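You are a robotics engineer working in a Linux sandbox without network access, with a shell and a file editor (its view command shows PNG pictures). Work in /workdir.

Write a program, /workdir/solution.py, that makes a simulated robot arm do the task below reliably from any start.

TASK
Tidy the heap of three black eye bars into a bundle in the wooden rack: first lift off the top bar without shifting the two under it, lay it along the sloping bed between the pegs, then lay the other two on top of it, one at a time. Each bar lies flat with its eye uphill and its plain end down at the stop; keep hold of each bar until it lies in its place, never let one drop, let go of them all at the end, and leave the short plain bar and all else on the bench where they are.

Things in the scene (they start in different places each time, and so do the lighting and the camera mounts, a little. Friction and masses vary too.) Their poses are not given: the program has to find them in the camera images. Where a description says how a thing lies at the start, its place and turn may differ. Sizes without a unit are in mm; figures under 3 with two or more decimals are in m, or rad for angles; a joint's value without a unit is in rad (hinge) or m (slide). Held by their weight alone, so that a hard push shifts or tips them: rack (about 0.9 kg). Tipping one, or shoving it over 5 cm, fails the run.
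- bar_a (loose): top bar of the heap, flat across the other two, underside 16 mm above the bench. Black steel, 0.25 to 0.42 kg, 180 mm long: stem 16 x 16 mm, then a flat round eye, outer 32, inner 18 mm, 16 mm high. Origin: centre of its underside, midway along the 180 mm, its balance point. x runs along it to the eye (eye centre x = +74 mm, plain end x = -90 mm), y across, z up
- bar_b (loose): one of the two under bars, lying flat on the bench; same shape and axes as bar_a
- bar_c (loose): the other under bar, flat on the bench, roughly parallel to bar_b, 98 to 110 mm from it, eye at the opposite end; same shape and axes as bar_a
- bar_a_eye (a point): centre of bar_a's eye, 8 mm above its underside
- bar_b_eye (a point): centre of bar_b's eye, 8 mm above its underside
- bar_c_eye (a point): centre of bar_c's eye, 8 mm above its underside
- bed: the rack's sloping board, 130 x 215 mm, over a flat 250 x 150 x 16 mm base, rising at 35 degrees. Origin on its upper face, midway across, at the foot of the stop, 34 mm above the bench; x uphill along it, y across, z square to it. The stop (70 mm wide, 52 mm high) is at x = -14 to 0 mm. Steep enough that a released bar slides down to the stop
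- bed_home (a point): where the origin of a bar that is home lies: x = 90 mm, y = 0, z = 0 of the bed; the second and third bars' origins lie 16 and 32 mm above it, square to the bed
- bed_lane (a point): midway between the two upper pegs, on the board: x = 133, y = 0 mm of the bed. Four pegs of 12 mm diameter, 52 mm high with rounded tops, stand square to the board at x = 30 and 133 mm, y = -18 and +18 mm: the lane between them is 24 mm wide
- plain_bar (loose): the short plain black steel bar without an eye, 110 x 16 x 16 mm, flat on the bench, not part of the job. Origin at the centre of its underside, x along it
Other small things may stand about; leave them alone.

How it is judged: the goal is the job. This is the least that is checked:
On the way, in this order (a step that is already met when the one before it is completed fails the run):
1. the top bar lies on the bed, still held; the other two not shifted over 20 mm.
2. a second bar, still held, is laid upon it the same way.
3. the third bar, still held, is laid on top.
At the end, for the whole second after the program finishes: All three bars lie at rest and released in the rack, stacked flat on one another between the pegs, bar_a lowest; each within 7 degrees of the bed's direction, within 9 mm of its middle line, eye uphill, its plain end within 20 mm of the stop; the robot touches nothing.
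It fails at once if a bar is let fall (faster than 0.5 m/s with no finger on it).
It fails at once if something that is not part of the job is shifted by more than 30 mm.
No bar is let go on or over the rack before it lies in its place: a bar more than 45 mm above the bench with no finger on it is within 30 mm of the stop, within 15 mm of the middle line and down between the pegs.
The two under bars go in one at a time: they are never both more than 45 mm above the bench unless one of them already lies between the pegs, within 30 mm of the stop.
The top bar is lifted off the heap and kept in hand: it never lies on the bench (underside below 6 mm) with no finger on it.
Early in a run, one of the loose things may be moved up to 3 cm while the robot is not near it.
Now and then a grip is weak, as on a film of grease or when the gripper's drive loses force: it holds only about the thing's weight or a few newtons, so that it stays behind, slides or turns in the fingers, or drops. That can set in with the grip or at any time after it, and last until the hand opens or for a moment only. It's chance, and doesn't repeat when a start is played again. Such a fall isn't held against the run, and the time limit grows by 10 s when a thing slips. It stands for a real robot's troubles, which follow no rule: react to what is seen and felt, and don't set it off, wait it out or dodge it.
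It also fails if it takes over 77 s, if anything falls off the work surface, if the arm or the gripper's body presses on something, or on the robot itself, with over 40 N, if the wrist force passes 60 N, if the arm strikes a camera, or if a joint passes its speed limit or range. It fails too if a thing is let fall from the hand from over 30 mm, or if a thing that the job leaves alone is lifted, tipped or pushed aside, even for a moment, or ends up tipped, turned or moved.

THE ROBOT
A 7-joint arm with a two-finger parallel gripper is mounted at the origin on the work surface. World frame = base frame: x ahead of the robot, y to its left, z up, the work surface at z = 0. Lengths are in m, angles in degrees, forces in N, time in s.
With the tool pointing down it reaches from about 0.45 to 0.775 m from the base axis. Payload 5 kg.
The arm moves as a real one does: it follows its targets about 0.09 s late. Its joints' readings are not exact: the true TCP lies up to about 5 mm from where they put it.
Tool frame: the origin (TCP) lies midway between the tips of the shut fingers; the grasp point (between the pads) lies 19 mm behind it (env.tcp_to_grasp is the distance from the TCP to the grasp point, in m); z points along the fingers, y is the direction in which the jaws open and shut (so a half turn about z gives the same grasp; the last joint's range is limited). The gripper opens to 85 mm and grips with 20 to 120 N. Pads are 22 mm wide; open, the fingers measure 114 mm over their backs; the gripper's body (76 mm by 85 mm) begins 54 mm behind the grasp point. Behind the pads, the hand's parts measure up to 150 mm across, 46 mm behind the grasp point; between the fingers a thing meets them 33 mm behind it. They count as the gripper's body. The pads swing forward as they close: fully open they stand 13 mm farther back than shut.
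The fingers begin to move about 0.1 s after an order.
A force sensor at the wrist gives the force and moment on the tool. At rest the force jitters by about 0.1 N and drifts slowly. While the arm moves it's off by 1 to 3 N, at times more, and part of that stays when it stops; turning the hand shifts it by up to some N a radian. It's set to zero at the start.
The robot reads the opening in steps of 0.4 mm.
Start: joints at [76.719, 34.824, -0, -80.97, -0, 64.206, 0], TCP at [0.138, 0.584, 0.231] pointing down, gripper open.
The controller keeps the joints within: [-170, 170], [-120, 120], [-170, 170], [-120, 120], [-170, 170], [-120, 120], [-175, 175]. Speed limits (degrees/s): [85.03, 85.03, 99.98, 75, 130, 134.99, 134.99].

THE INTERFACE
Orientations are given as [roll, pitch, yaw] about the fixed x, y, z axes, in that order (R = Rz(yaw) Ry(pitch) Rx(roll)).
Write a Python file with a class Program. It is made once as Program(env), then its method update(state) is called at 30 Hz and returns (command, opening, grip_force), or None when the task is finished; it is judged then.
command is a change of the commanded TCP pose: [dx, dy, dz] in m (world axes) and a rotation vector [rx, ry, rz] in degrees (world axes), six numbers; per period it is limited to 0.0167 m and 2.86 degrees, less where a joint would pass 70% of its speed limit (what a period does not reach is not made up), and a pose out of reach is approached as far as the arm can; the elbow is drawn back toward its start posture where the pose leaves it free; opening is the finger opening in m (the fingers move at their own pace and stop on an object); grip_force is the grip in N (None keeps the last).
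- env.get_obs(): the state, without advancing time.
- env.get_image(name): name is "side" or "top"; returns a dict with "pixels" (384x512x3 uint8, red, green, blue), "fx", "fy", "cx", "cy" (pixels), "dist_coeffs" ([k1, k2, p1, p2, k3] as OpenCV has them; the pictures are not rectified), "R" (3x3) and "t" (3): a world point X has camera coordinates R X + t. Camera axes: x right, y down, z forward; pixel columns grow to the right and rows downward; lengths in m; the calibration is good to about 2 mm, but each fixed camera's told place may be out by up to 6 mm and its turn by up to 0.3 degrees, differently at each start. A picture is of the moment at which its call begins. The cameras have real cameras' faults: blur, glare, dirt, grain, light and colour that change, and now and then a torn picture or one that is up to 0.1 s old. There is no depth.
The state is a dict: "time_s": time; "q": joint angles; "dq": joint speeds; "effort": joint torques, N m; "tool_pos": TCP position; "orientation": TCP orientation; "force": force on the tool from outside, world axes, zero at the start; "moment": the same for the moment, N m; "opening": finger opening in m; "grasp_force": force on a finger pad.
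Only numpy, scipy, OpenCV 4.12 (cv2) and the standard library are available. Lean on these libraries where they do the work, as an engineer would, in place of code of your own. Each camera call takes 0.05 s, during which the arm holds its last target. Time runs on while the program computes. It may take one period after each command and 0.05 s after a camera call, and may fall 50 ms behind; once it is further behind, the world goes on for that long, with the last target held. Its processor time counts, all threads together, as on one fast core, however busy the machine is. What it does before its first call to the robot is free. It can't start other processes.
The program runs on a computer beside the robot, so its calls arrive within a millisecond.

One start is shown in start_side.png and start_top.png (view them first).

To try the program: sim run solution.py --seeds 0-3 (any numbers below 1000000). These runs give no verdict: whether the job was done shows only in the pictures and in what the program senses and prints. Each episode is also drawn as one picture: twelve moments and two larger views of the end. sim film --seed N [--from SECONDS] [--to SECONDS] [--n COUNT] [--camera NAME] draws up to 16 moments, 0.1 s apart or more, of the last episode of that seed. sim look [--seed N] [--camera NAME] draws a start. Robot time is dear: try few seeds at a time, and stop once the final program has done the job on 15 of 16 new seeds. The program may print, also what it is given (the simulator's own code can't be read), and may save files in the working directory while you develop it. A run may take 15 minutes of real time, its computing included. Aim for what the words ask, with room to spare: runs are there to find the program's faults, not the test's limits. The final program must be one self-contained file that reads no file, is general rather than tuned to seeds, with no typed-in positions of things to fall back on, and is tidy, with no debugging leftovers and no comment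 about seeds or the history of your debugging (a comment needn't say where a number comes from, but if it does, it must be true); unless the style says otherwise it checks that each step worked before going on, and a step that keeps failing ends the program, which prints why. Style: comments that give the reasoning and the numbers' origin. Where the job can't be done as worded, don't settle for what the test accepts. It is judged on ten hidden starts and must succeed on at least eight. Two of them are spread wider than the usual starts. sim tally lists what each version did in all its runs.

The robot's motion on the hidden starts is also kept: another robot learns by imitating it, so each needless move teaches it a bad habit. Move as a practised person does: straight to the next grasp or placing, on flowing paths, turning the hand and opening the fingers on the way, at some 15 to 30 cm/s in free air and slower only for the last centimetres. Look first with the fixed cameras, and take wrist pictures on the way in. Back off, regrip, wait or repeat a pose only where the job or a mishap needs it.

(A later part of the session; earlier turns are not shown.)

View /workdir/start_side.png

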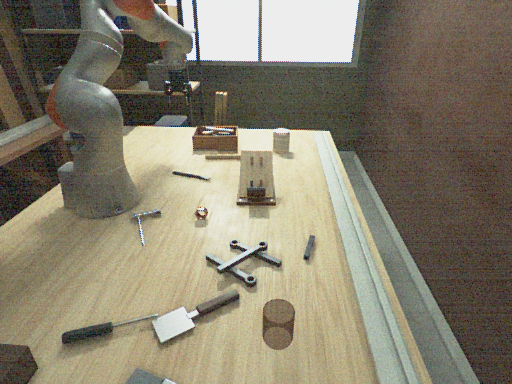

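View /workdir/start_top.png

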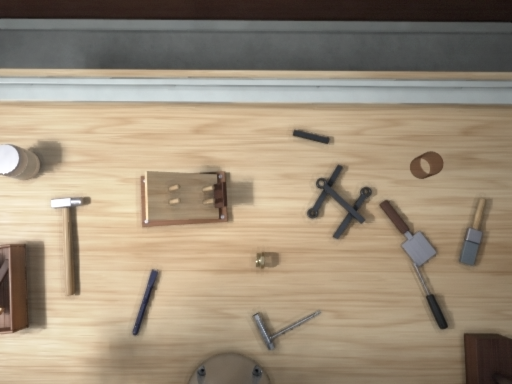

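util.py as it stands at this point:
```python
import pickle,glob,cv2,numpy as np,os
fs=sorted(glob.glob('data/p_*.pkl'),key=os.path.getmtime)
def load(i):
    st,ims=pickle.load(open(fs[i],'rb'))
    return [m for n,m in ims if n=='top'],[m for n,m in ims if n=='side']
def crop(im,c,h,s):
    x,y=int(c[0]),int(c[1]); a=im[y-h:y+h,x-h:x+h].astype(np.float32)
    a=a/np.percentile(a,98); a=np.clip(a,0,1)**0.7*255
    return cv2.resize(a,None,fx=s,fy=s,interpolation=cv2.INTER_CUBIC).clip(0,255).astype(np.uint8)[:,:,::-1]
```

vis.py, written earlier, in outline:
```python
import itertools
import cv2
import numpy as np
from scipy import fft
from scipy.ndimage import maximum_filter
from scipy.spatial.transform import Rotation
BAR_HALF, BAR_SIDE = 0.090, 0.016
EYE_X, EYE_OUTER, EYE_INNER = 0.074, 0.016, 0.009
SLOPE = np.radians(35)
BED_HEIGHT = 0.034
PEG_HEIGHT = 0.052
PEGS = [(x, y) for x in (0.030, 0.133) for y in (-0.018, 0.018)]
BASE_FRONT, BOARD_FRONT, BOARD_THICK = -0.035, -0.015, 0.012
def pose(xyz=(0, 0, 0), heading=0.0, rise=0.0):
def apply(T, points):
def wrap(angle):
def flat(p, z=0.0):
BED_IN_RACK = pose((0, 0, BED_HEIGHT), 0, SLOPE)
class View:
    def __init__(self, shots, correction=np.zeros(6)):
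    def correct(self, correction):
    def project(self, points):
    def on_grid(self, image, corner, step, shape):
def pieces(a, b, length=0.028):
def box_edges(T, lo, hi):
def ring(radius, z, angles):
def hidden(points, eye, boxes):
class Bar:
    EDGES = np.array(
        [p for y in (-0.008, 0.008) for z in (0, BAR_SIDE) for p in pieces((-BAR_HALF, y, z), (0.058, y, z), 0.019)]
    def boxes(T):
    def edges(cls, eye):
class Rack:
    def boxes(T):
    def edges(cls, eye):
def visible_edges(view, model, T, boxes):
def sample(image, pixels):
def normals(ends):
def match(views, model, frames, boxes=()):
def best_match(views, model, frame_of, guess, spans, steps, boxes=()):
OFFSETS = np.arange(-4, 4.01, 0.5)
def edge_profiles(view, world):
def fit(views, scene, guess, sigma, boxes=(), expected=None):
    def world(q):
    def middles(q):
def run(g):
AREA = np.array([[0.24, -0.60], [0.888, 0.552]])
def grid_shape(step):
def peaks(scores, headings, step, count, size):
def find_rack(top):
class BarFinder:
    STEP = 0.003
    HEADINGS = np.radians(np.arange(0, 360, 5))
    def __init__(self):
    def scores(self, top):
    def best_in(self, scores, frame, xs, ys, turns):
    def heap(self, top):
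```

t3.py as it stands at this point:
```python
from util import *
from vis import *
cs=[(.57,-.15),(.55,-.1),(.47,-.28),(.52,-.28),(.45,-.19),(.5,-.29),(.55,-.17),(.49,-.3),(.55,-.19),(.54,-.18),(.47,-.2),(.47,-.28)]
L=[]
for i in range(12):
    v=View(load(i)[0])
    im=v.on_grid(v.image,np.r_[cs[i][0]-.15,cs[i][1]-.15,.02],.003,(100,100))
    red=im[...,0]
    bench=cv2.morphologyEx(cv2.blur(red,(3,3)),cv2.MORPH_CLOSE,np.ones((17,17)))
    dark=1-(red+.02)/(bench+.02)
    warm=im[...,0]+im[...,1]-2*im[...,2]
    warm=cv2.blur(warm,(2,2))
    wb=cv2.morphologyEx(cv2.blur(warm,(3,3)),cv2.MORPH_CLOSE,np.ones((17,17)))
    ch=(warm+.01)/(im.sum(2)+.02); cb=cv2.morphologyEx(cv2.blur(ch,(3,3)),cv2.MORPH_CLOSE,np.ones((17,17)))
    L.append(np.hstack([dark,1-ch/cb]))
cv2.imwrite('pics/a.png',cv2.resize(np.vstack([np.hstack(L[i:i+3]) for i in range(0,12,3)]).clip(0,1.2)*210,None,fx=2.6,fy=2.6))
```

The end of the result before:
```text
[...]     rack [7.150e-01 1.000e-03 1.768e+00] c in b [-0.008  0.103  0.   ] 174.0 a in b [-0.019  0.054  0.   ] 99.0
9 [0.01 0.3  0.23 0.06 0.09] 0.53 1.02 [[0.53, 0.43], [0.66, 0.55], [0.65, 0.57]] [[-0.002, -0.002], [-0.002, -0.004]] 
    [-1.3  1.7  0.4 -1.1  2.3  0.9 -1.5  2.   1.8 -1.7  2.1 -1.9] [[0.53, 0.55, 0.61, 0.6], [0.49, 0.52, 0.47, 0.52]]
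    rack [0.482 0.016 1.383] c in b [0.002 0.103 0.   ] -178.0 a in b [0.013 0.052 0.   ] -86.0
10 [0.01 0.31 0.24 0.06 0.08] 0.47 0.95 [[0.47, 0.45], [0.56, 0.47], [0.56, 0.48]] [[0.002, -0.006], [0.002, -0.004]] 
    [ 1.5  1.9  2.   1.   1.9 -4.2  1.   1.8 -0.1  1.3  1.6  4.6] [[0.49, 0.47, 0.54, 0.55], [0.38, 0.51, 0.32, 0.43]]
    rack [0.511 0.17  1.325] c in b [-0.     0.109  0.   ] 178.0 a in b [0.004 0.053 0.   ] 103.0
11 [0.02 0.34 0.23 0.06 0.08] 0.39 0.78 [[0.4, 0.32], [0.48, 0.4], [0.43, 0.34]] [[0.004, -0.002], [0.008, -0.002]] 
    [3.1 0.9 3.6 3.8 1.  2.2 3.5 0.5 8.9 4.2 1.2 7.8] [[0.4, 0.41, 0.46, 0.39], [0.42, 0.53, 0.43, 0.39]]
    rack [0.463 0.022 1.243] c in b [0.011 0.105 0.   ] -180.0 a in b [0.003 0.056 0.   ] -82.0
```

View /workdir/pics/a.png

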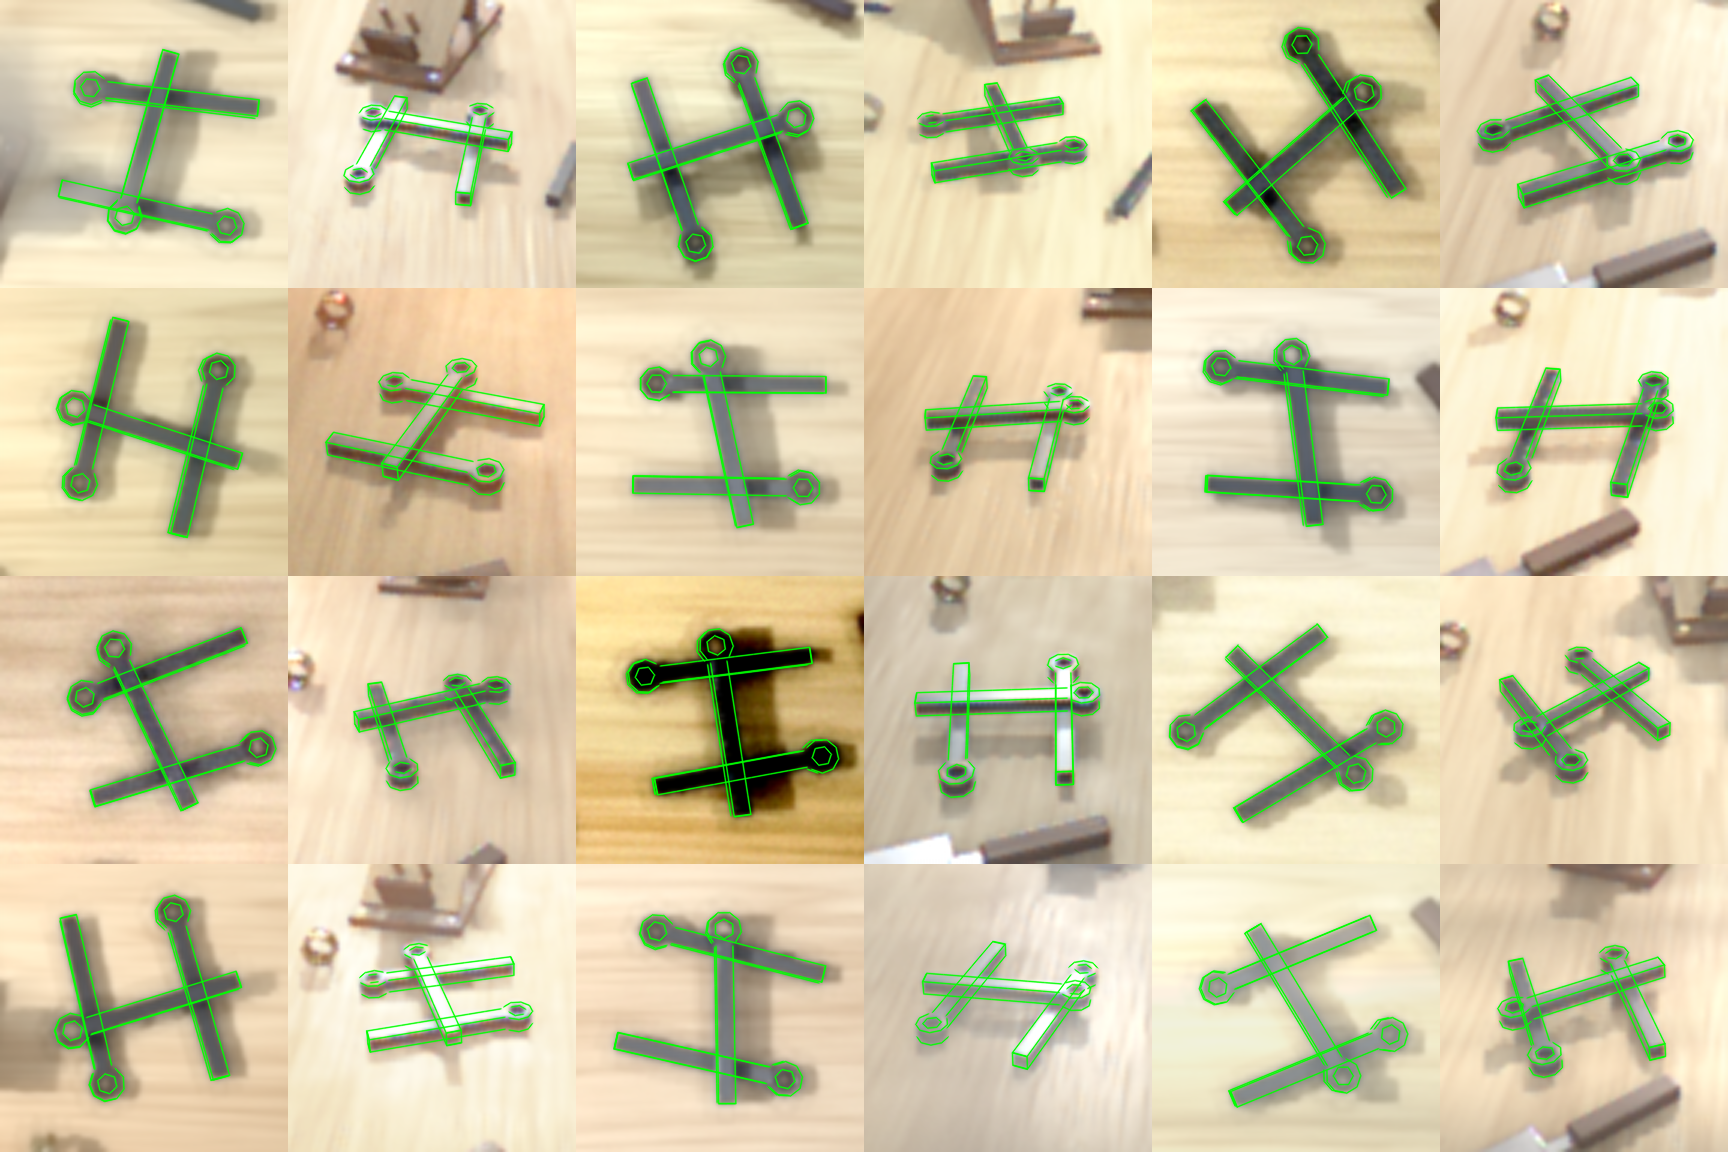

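```bash
cd /workdir; cat > ctl0.py <<'E'
import pickle
PERIOD=1/30
TOOL_DOWN=np.diag([1.,-1,-1])
def ease(u,ramp):
    u=min(max(u,0.),1.)
    if u>0.5: return 1-ease(1-u,ramp)
    if u<ramp: return (u-ramp/np.pi*np.sin(np.pi*u/ramp))/2/(1-ramp)
    return (u-ramp/2)/(1-ramp)
def hand(h): return pose(h[:3],h[3],h[4])
class Move:
    def __init__(s,start,delta,speed=0.28,origin=None,least=0.3):
        s.start=start; s.delta=np.array(delta,float); s.origin=origin
        length=np.linalg.norm(s.delta[:3])*(1.1 if origin is not None else 1)
        cruise=max(length/speed,np.linalg.norm(s.delta[3:])/np.radians(72),least)
        r=min(0.45,cruise); s.duration=cruise+r; s.ramp=r/s.duration; s.end=start+s.duration
    def at(s,t):
        u=ease((t-s.start)/s.duration,s.ramp); d=u*s.delta
        if s.origin is not None:
            a=complex(*s.origin[:2]); z=a*((a+complex(*s.delta[:2]))/a)**u-a; d[:2]=z.real,z.imag
        return d
def q7(h):
    H=hand(h); W=H[:3,3]+0.2994*H[:3,2]; az=np.arctan2(W[1],W[0]); r=np.hypot(*W[:2]); z=W[2]-.36; d=np.hypot(r,z)
    fore=np.arctan2(r,z)+np.arccos(np.clip((d*d+.16-.42**2)/(.8*d),-1,1))
    f=np.array([np.sin(fore)*np.cos(az),np.sin(fore)*np.sin(az),np.cos(fore)])@H[:3,:3]
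    a=np.arctan2(f[1],f[0]); n=az-h[3]
    return n+wrap(a-n)
class Program:
    def __init__(s,env):
        s.F=BarFinder(); s.env=env; s.g=s.main(); s.moves=[]; s.clock=0; s.open=.085; s.grip=60; s.log=[]; s.shots=[]; s.ph=''; s.sent=None
    def plan(s,t): return s.base+sum(m.at(t) for m in s.moves)
    def add(s,*a,**k): m=Move(*a,**k); s.moves.append(m); return m
    def halt(s): s.base=s.plan(s.clock); s.moves=[]
    def update(s,st):
        s.st=st
        if s.sent is None: s.base=np.r_[st['tool_pos'],np.radians(st['orientation'][2]),0]; s.sent=s.base.copy()
        try: next(s.g)
        except StopIteration:
            pickle.dump((s.log,s.shots,s.q),open(f'data/r_{s.tag}.pkl','wb')); print(s.tag); return None
        s.clock+=PERIOD; h=s.plan(s.clock)
        rv=Rotation.from_matrix(hand(h)[:3,:3]@hand(s.sent)[:3,:3].T).as_rotvec(degrees=True)
        c=np.r_[h[:3]-s.sent[:3],rv]; s.sent=h; s.log.append((s.ph,st,h,s.open))
        return c,s.open,s.grip
    def until(s,t):
        while s.clock<t-1e-6: yield
    def snap(s,l):
        for n in ('side','top'): s.shots.append((l,n,s.env.get_obs(),s.env.get_image(n)))
    def glide(s,goal,out,inn):
        st=s.plan(1e9); out=np.r_[out,0,0]; inn=np.r_[inn,0,0]; t=s.clock
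        if out.any(): t+=0.45*s.add(t,out,.2).duration
        m=s.add(t,goal+inn-st-out,origin=st+out); d=Move(0,-inn,.15)
        return s.add(m.end-.5*d.duration,-inn,.15)
    def main(s):
        sh=[s.env.get_image(n) for k in range(3) for n in ('top','side')]
        s.tag=int(abs(sh[0]['t'][0]*1e6+sh[1]['t'][1]*1e7))
        vt,vs=View(sh[::2]),View(sh[1::2])
        r,rs=run(find_rack(vt)); sc,H=s.F.heap(vt); Z=[.016,0,0]
        things=lambda p:[(Rack,flat(p[:3]))]+[(Bar,flat(p[3+3*k:6+3*k],Z[k])) for k in range(3)]
        p=fit([vt],things,np.r_[r,*H],[.01,.01,.1]*4)
        sf=[best_match([vs],m,lambda d:pose(vs.R[:2].T@d)@T,np.zeros(2),(.018,.018),(.002,.002))[0] for m,T in things(p)[:2]]
        def scene(q):
            vt.correct(q[12:18]); vs.correct(q[18:]); return things(q)
        s.q=q=fit([vt,vs],scene,np.r_[p,np.zeros(6),np.mean(sf,0),np.zeros(4)],[.05,.05,.3]*4+([.003]*3+[.0026]*3)*2,expected=np.r_[p,np.zeros(12)])
        print('t',s.env.get_obs()['time_s'])
        bed=flat(q[:3])@BED_IN_RACK; n=bed[:3,2]; out=np.zeros(3)
        for k in range(3):
            b=q[3+3*k:6+3*k]; opts=[]
            for i in range(-3,4):
                for j in range(-1,2):
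                    pick=np.r_[b[:2],Z[k]+.004,b[2]+i*np.pi,0]
                    pl=np.r_[apply(bed,(.099,0,.068)),q[2]+(i+2*j)*np.pi,SLOPE*(-1)**i]
                    if max(abs(q7(pick)),abs(q7(pl)))<np.radians(160): opts.append((abs(pick[3]-s.sent[3])+abs(pl[3]-pick[3]),pick,pl))
            _,pick,pl=min(opts,key=lambda o:o[0])
            s.ph=f'go{k}'; s.open=.042
            m=s.glide(pick,out,[0,0,.09]); yield from s.until(m.start-.6); s.snap('pre0'); yield from s.until(m.start+.3); s.snap('pre1'); yield from s.until(m.end+.1)
            s.ph=f'close{k}'; s.open=0; yield from s.until(s.clock+.7)
            s.ph=f'carry{k}'; t0=s.clock; m=s.glide(pl,[0,0,.09],.04*n); yield from s.until(t0+.7); s.snap('lift'); yield from s.until(m.end+.2); s.snap('hover')
            print('q7',np.degrees(q7(pl)),s.st['q'].round(),'err',s.st['tool_pos']-pl[:3])
            s.ph=f'down{k}'; f0=s.st['force']; s.halt(); z=.064
            while abs((s.st['force']-f0)@n)<5 and z>.016*k-.012:
                v=.04 if z>.016*k+.012 else .012; s.base[:3]-=n*v*PERIOD; z-=v*PERIOD; yield
            print('z',z-.016*k); yield from s.until(s.clock+.3); s.snap('down')
            s.ph=f'slide{k}'; s.base[:3]+=n*.002; yield from s.until(s.clock+.3); f0=s.st['force']; x=0
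            while (s.st['force']-f0)@bed[:3,0]<3 and x<.022:
                s.base[:3]-=bed[:3,0]*.012*PERIOD; x+=.012*PERIOD; yield
            print('x',x); yield from s.until(s.clock+.3)
            s.ph=f'open{k}'; s.open=.042; yield from s.until(s.clock+.5); out=.08*n
        m=s.add(s.clock,np.r_[.12*n,0,0]); yield from s.until(m.end+.2); s.snap('end')
E
cat vis.py ctl0.py > try0.py; sim run try0.py --seeds 4; sim run try0.py --seeds 2
```

```text
seed 4: ran (38.71 s, 0.68 s of it while the program computed)
  peaks (forces smoothed over 0.04 s; joint_speed as a share of its limit): {'wrist_N': 26.03, 'joint_speed': 0.47}
  printed:
    t 0.975
    q7 -103.32811980622475 [ -8.  45.  24. -92.  28.  34. -88.] err [-1.27567888e-04 -6.52958572e-05 -1.87852456e-04]
    z 0.045333333333333344
    x 0.022000000000000006
    q7 -103.32811980622475 [-15.  47.  35. -92.  14.  32. -78.] err [-1.51887761e-04 -7.12238673e-05 -1.99227834e-04]
    z 0.03866666666666667
    x 0.007600000000000003
    q7 76.67188019377527 [  2.  43.   9. -92.  44.  38.  81.] err [-1.19943244e-04 -6.93628802e-05 -1.98164841e-04]
    z 0.010666666666666678
    x 0.022000000000000006
    245374
seed 4 drawn, picture: /workdir/pics/film_14_4.png
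1 run
seed 2: ran (36.31 s, 0.51 s of it while the program computed)
  peaks (forces smoothed over 0.04 s; joint_speed as a share of its limit): {'wrist_N': 14.17, 'joint_speed': 0.65}
  printed:
    t 0.8083
    q7 -109.33293850640018 [-27.  49.  41. -93.   6.  35. -79.] err [-1.23334305e-04 -3.75960856e-05 -1.42168022e-04]
    z 0.03733333333333335
    x 0.007600000000000003
    q7 -109.33293850640018 [-20.  45.  29. -93.  22.  37. -91.] err [-1.30124067e-04 -4.28026858e-05 -1.75644845e-04]
    z 0.04
    x 0.022000000000000006
    q7 70.66706149359985 [ -1.  42.   2. -93.  48.  45.  72.] err [-9.28047930e-05 -5.87661183e-05 -1.67855910e-04]
    z 0.021333333333333336
    x 0.007200000000000002
    355432
seed 2 drawn, picture: /workdir/pics/film_15_2.png
1 run
```

View /workdir/pics/film_14_4.png

```bash
cd /workdir; cat > plot.py <<'E'
import cv2,numpy as np
def plot(t,rows,labels,fn,W=1800,Hh=190):
    out=[]
    for name,Y in rows:
        Y=np.array(Y).reshape(len(t),-1); im=np.full((Hh,W,3),255,np.uint8); lo,hi=Y.min(),Y.max()+1e-9
        X=((t-t[0])/(t[-1]-t[0])*(W-1)).astype(int)
        for i in range(len(t)):
            if i==0 or labels[i]!=labels[i-1]:
                cv2.line(im,(X[i],0),(X[i],Hh),(200,200,200)); 
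                if not out: cv2.putText(im,f'{labels[i]}',(X[i],30+12*(i%5)),0,.4,(0,0,0));cv2.putText(im,f'{t[i]:.1f}',(X[i],Hh-5),0,.4,(0,0,0))
        y=lambda v:(Hh-5-(v-lo)/(hi-lo)*(Hh-10)).astype(int)
        cv2.line(im,(0,int(y(np.array(0.)))),(W,int(y(np.array(0.)))),(150,150,150))
        for k,c in zip(range(Y.shape[1]),[(0,0,255),(0,160,0),(255,0,0),(0,0,0)]): cv2.polylines(im,[np.c_[X,y(Y[:,k])].astype(np.int32)],False,c,1,cv2.LINE_AA)
        cv2.putText(im,f'{name} [{lo:.3f},{hi:.3f}]',(5,12),0,.5,(0,0,0)); im[-1]=0; out.append(im)
    cv2.imwrite(fn,np.vstack(out))
E
cat > t5.py <<'E'
from util import *
from vis import *
from plot import plot
L=[]
for tag in (245374,355432):
    log,shots,q=pickle.load(open(f'data/r_{tag}.pkl','rb'))
    bed=flat(q[:3])@BED_IN_RACK
    t=np.array([l[1]['time_s'] for l in log]); g=lambda k:np.array([l[1][k] for l in log])
    plot(t,[('F bed',g('force')@bed[:3,:3]),('M bed',g('moment')@bed[:3,:3]),('open',g('opening')),('gf',g('grasp_force')),('pos',(g('tool_pos')-bed[:3,3]).dot(bed[:3,:3]).clip(-.02,.12))],[l[0] for l in log],f'pics/f{tag}.png')
    for nm in ('side','top'):
      R=[]
      for l,n,st,im in shots:
        if n==nm and l in('hover','down'):
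            v=View([im]); x,y=v.project(apply(bed,(.09,0,.05))); R.append(crop(im['pixels'],(x,y),50,3))
      L.append(np.hstack(R))
cv2.imwrite('pics/a.png',np.vstack(L))
E
python3 t5.py
```

View /workdir/pics/a.png

View /workdir/pics/f245374.png

View /workdir/pics/f355432.png

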